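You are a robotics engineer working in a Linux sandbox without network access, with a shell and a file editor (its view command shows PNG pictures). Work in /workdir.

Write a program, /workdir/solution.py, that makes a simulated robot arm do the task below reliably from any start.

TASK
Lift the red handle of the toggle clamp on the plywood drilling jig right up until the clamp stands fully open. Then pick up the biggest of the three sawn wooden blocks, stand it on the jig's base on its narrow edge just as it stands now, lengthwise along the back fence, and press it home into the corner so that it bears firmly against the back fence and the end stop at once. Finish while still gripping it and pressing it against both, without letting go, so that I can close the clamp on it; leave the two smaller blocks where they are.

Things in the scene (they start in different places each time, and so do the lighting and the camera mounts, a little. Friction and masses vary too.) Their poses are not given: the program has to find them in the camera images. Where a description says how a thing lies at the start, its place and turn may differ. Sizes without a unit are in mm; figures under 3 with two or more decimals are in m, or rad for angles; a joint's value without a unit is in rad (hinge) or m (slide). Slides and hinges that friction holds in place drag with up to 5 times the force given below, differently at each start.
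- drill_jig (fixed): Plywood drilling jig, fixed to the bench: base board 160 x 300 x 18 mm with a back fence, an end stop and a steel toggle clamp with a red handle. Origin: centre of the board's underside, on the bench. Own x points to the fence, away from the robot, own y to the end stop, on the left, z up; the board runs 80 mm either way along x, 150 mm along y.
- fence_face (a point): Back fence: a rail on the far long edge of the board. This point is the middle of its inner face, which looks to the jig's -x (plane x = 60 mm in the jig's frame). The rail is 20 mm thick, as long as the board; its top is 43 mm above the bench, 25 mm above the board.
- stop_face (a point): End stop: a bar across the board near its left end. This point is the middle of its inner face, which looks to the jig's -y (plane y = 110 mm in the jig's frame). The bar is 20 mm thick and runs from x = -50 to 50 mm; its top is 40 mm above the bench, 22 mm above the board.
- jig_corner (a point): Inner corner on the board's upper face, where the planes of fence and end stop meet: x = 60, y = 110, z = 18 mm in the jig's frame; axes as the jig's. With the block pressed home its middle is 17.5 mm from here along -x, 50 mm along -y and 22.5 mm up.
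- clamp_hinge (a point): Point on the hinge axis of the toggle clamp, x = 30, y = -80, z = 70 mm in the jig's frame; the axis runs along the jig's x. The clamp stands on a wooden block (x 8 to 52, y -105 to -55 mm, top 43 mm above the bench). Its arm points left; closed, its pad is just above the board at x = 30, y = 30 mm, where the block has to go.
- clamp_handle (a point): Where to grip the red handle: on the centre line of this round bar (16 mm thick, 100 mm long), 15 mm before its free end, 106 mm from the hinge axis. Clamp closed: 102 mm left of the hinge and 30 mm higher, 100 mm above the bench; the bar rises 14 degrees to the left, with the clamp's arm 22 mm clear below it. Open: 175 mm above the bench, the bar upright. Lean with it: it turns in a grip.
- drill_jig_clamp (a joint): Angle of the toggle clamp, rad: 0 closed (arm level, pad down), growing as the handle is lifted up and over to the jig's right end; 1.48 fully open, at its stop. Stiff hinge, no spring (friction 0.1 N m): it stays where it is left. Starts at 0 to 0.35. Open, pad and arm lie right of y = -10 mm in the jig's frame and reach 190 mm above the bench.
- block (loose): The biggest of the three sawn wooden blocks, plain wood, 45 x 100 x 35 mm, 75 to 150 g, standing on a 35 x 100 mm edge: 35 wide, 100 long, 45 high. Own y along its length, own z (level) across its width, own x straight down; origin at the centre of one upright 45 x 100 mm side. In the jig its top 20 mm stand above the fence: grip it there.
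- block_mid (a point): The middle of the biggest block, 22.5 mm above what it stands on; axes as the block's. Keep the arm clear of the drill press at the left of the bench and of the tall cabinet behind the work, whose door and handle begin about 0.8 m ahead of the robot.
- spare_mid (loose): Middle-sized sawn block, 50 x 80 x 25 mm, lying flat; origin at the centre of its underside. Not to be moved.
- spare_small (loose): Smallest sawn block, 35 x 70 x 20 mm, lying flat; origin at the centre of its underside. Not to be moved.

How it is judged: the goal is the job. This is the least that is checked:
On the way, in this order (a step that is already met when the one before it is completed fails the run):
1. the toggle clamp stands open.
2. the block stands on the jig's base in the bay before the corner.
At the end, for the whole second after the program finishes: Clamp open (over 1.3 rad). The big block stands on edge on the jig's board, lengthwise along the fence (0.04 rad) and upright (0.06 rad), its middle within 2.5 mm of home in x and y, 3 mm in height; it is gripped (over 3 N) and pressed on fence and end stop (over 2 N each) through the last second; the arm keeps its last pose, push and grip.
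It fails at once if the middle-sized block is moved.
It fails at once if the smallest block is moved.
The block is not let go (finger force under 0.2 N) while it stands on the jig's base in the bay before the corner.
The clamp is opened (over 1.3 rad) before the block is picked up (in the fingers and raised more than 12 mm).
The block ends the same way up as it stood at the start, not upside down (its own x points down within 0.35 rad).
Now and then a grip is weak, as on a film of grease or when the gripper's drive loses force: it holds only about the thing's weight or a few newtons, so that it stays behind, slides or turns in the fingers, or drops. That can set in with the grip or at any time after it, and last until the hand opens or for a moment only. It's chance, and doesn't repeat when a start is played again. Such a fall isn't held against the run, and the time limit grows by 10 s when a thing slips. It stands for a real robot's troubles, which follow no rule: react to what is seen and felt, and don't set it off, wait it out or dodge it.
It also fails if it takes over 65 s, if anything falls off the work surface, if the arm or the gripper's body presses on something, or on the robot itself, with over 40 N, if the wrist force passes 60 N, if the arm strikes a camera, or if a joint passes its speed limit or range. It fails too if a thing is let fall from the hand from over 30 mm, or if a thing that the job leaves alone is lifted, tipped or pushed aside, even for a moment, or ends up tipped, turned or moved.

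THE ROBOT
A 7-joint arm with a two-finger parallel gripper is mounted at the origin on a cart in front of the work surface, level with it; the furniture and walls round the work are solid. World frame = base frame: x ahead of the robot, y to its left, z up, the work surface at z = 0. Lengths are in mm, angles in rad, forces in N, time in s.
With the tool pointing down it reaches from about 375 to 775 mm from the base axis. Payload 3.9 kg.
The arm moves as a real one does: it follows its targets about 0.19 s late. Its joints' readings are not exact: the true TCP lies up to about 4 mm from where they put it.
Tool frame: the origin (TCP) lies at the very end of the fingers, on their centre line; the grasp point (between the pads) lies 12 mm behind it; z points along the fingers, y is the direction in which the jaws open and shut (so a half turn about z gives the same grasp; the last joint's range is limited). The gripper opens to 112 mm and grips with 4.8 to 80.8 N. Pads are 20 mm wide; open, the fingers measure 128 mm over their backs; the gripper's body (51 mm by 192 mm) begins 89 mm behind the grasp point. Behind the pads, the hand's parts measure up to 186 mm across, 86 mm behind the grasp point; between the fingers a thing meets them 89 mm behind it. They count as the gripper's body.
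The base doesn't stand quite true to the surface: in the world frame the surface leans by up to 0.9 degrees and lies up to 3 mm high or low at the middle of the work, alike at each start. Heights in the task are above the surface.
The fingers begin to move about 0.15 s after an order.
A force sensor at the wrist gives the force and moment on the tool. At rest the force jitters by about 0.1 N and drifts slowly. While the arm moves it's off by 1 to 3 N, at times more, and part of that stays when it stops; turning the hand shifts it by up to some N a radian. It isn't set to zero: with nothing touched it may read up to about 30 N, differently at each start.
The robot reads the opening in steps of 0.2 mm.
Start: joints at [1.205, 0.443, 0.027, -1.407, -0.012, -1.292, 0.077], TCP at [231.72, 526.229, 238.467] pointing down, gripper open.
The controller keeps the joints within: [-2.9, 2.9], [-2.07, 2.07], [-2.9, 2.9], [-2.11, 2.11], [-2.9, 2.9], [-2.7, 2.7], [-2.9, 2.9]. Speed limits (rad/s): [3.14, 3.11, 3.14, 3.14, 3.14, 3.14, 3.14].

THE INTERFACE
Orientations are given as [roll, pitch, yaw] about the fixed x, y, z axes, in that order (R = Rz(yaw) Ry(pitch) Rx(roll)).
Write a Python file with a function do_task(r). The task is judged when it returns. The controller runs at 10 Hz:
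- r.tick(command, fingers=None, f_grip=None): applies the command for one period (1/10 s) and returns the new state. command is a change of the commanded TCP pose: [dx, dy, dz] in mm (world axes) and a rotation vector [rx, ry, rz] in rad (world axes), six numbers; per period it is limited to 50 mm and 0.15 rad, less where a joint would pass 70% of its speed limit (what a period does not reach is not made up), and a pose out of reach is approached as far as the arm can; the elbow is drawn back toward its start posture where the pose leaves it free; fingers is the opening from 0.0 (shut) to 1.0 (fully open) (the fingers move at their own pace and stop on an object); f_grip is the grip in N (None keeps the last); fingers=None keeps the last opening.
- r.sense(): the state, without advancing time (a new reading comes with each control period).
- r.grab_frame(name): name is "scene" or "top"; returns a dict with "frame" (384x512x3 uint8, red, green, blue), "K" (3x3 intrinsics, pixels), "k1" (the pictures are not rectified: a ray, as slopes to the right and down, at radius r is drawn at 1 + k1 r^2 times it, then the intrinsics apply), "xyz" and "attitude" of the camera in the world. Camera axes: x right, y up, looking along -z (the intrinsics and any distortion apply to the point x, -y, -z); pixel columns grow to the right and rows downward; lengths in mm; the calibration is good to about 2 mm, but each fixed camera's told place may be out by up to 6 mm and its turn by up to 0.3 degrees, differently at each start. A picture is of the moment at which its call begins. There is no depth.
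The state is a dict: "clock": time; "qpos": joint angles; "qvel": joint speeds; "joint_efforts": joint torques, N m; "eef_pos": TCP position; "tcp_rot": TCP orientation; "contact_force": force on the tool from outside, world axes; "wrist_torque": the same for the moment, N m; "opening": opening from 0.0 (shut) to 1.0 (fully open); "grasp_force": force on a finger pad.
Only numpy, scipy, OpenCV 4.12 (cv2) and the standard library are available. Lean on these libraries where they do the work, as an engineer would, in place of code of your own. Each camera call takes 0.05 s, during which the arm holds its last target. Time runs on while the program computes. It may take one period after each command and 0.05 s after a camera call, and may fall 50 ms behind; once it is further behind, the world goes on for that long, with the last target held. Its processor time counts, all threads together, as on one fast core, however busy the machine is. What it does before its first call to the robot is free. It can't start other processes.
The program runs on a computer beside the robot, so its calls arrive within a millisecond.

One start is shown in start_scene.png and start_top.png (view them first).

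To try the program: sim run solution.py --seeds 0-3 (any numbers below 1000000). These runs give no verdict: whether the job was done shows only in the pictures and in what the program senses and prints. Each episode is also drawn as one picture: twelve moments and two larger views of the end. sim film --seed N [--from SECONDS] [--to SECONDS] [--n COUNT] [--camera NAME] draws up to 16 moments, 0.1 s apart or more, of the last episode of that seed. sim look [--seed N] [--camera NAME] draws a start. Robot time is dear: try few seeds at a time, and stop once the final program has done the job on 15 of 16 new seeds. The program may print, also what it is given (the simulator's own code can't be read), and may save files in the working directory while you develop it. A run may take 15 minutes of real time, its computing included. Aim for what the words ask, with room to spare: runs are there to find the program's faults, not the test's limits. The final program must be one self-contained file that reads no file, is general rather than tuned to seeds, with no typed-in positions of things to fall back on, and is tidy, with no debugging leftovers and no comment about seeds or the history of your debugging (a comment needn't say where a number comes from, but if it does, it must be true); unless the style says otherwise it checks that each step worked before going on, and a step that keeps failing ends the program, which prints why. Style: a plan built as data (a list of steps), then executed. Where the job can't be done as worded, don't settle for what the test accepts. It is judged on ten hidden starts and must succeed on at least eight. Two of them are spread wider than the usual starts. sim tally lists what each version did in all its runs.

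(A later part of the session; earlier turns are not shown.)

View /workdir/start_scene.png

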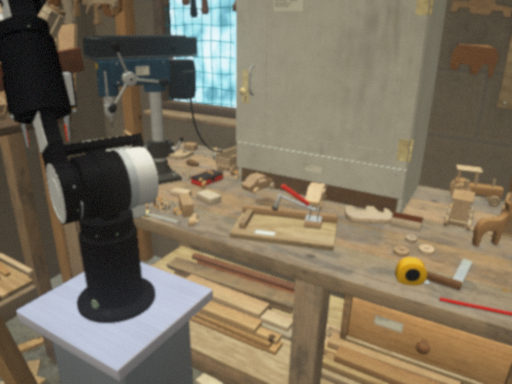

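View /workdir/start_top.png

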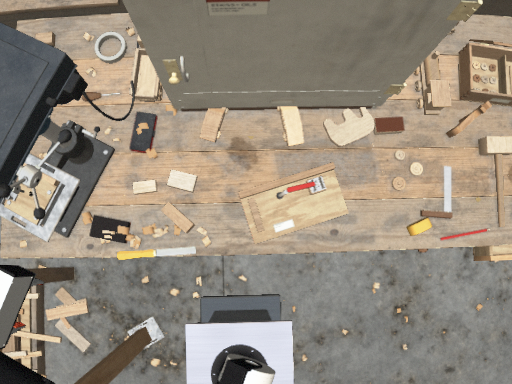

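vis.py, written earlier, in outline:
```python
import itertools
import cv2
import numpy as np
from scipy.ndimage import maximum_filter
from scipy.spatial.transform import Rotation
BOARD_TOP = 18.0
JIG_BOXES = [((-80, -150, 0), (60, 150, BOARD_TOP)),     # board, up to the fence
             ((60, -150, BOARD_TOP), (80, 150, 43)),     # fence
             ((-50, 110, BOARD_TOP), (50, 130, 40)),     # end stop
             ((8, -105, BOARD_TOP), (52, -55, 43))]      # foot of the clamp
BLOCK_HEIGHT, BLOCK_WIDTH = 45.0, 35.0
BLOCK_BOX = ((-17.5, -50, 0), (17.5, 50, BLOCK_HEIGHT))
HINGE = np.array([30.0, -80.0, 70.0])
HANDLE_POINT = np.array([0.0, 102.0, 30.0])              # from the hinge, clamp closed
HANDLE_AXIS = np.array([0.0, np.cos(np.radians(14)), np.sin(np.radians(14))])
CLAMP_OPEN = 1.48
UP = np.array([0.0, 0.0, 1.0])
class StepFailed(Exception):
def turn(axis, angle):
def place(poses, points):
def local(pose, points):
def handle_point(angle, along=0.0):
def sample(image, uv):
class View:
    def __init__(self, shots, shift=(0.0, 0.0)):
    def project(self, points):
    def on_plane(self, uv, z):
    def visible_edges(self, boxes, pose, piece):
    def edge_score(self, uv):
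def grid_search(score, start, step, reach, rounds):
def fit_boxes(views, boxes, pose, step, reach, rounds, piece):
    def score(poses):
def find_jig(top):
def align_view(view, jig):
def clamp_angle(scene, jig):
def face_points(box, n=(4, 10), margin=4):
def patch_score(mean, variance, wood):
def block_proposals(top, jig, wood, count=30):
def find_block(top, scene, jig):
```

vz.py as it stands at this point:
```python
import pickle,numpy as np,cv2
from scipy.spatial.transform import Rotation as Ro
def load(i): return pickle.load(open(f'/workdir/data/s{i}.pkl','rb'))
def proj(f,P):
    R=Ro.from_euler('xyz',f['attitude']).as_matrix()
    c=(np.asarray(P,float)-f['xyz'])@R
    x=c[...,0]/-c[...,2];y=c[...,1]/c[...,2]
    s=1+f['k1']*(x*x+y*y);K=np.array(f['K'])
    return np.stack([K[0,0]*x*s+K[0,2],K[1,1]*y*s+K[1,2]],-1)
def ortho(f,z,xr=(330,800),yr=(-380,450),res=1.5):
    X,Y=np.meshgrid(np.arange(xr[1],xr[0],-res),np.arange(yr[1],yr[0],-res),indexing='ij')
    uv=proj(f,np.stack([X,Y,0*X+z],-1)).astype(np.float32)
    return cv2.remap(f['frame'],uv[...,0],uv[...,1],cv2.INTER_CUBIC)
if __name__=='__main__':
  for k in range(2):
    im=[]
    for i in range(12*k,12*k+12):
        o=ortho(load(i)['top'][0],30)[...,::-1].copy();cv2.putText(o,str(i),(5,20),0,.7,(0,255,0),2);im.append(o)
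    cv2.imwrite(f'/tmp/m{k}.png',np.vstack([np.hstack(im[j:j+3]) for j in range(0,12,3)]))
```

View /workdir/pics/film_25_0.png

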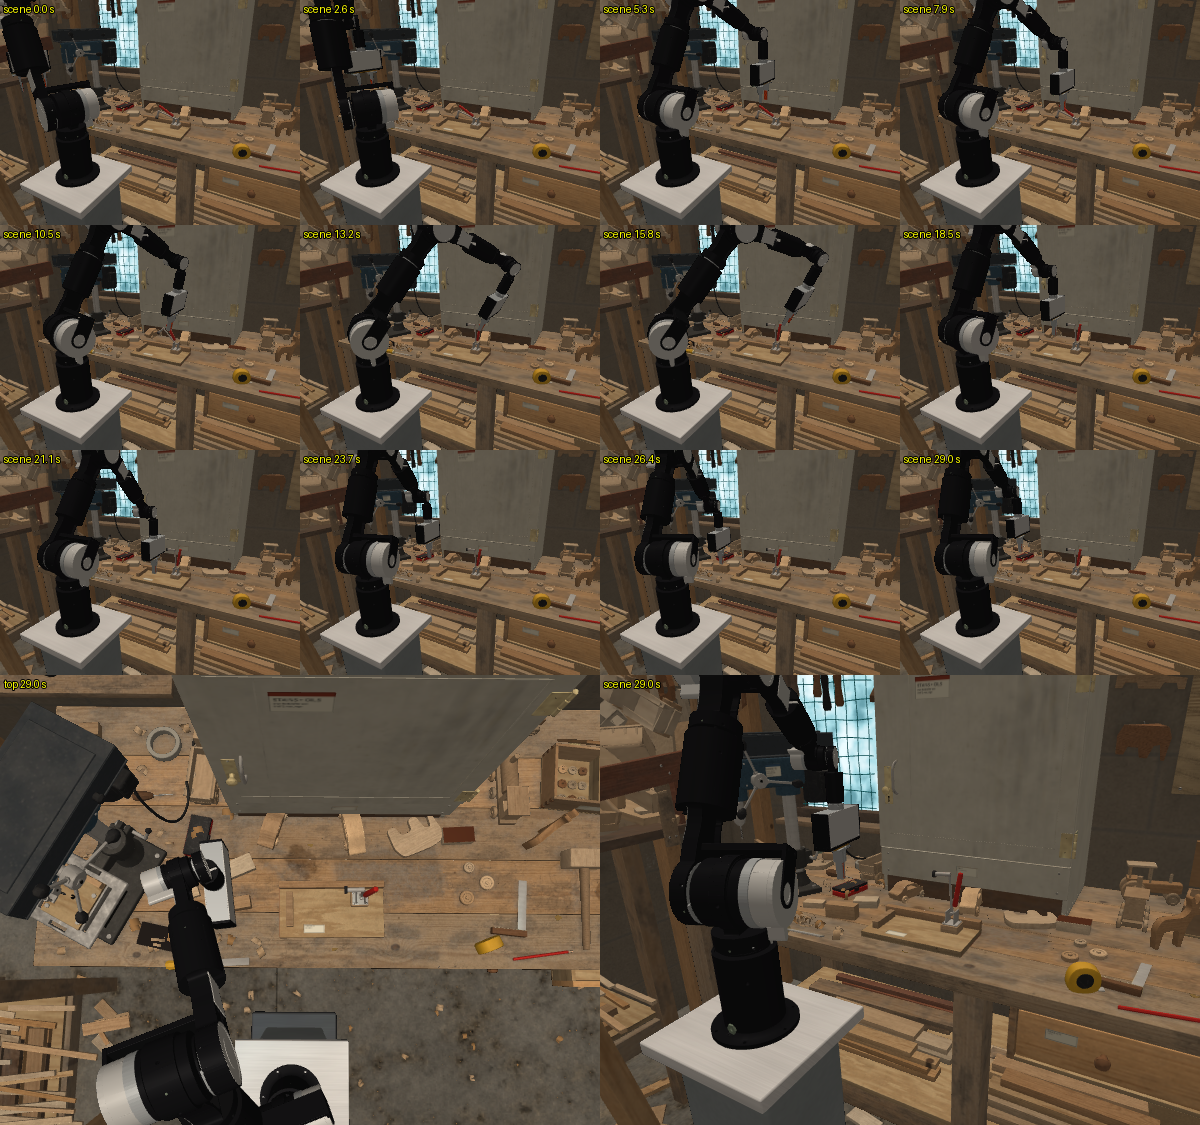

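```bash
cd /workdir; python3 - <<'E'
from vis import *
from vz import load
d=load(0);t=View(d['top']);s=View(d['scene'])
a=cv2.resize(d['top'][0]['frame'][60:260,0:160,::-1],None,fx=4,fy=4,interpolation=cv2.INTER_CUBIC)
b=cv2.resize(d['scene'][0]['frame'][0:200,60:220,::-1],None,fx=4,fy=4,interpolation=cv2.INTER_CUBIC)
for z,col in((250,(0,255,0)),(400,(0,0,255))):
  for x in (300,400,500,600):
    for y in (400,500,600):
      for im,v,o in((a,t,(0,60)),(b,s,(60,0))):
        u=((v.project(np.array([x,y,z]))-o+.5)*4).astype(int);cv2.circle(im,tuple(u.tolist()),2,col,-1);cv2.putText(im,f'{x//100}{y//100}',tuple((u+3).tolist()),0,.45,col,1)
cv2.imwrite('/tmp/a.png',np.hstack([a,b]))
E
```

View /tmp/a.png

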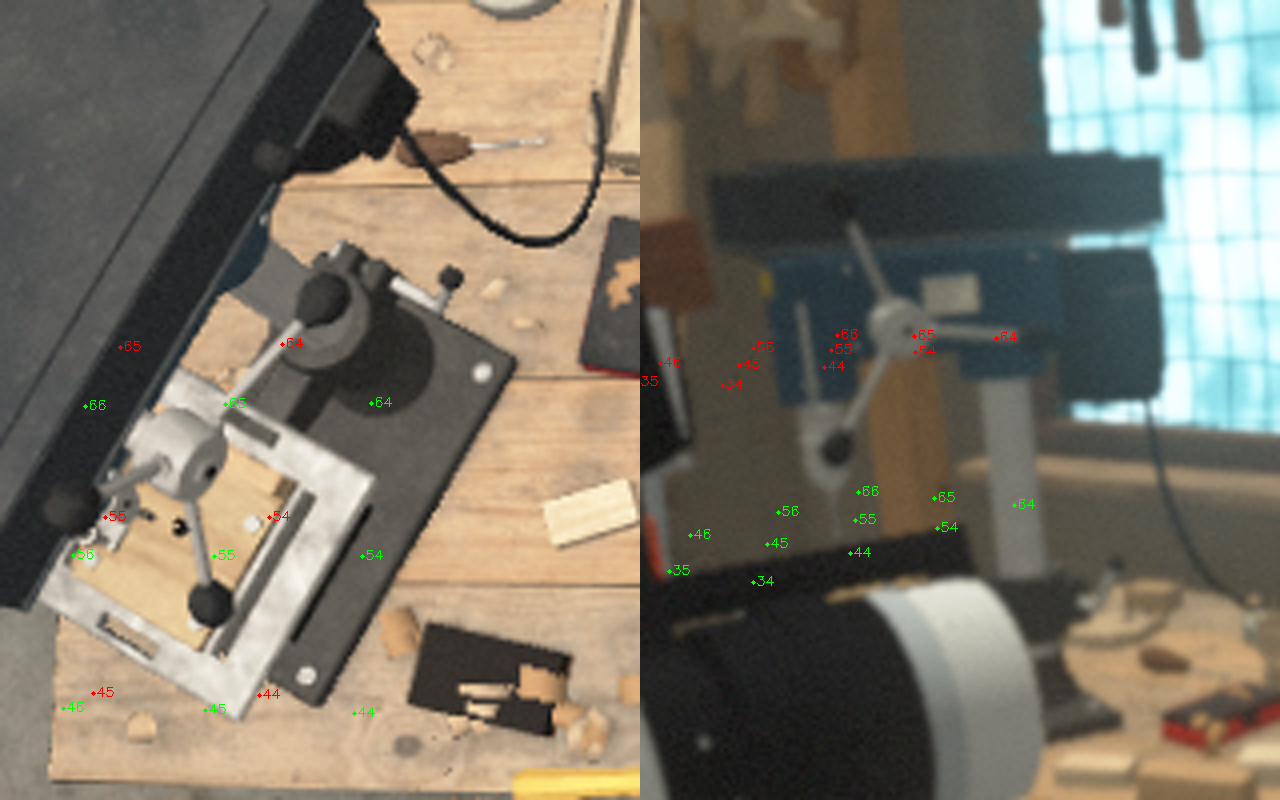

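```bash
cd /workdir; sed '/^def do_task/,$d' exp_body.py > e2.py; cat >> e2.py <<'E'
def do_task(r):
    A=Arm(r); out=[]
    A.move(np.array([450,150,200.]),hand(0),speed=500,spin=1.4,fingers=0)
    for p,l in (([600,200,100.],0),([600,270,100.],0.25)):
        A.move(np.array(p),hand(0,l));A.wait(5)
        out.append((A.state,r.grab_frame('top'),r.grab_frame('scene')))
    pickle.dump(out,open('geo.pkl','wb'))
E
cat vis.py e2.py > exp.py; sim run exp.py --seeds 19; python3 - <<'E'
from vis import *
import pickle
rows=[]
for st,ft,fs in pickle.load(open('geo.pkl','rb')):
  t=View([ft]);s=View([fs]);print(st['eef_pos'],st['qpos'])
  g=lambda f:(255*(f/255.)**.6).astype(np.uint8)
  a=g(cv2.resize(ft['frame'][80:240,0:220,::-1],None,fx=4,fy=4,interpolation=cv2.INTER_CUBIC))
  b=g(cv2.resize(fs['frame'][20:180,70:290,::-1],None,fx=4,fy=4,interpolation=cv2.INTER_CUBIC))
  R=Rotation.from_euler('xyz',st['tcp_rot'])
  for h in range(0,451,50):
      for im,v,o in((a,t,(0,80)),(b,s,(70,20))):
        u=((v.project(st['eef_pos']-R.apply([0,0,h]))-o+.5)*4).astype(int);cv2.circle(im,tuple(u.tolist()),2,(0,255,0),-1);cv2.putText(im,f'{h}',tuple((u+3).tolist()),0,.35,(0,255,0),1)
  for y in (250,300,350,400,450):
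    for x in (500,550,600):
        u=((t.project(np.array([x,y,410]))-(0,80)+.5)*4).astype(int);cv2.circle(a,tuple(u.tolist()),2,(0,0,255),-1);cv2.putText(a,f'{x},{y}',tuple((u+3).tolist()),0,.35,(0,0,255),1)
  rows.append(np.hstack([a,b]))
cv2.imwrite('/tmp/a.png',np.vstack(rows))
E
```

View /tmp/a.png

```text
seed 19: ran (6.2 s)
  peaks (forces smoothed over 0.04 s; joint_speed as a share of its limit): {'wrist_N': 1.22, 'joint_speed': 0.39}
seed 19 drawn, picture: /workdir/pics/film_26_19.png
1 run
[600.37470409 200.53099594 100.98239971] [ 0.39013212  0.68136337 -0.01260706 -1.39207348  0.01082109 -1.06652909
 -1.1957234 ]
[600.16607851 270.23101044 100.55795634] [ 0.27955909  0.65970989  0.12336021 -1.42177174  0.19018027 -0.97973303
 -1.29682769]
```

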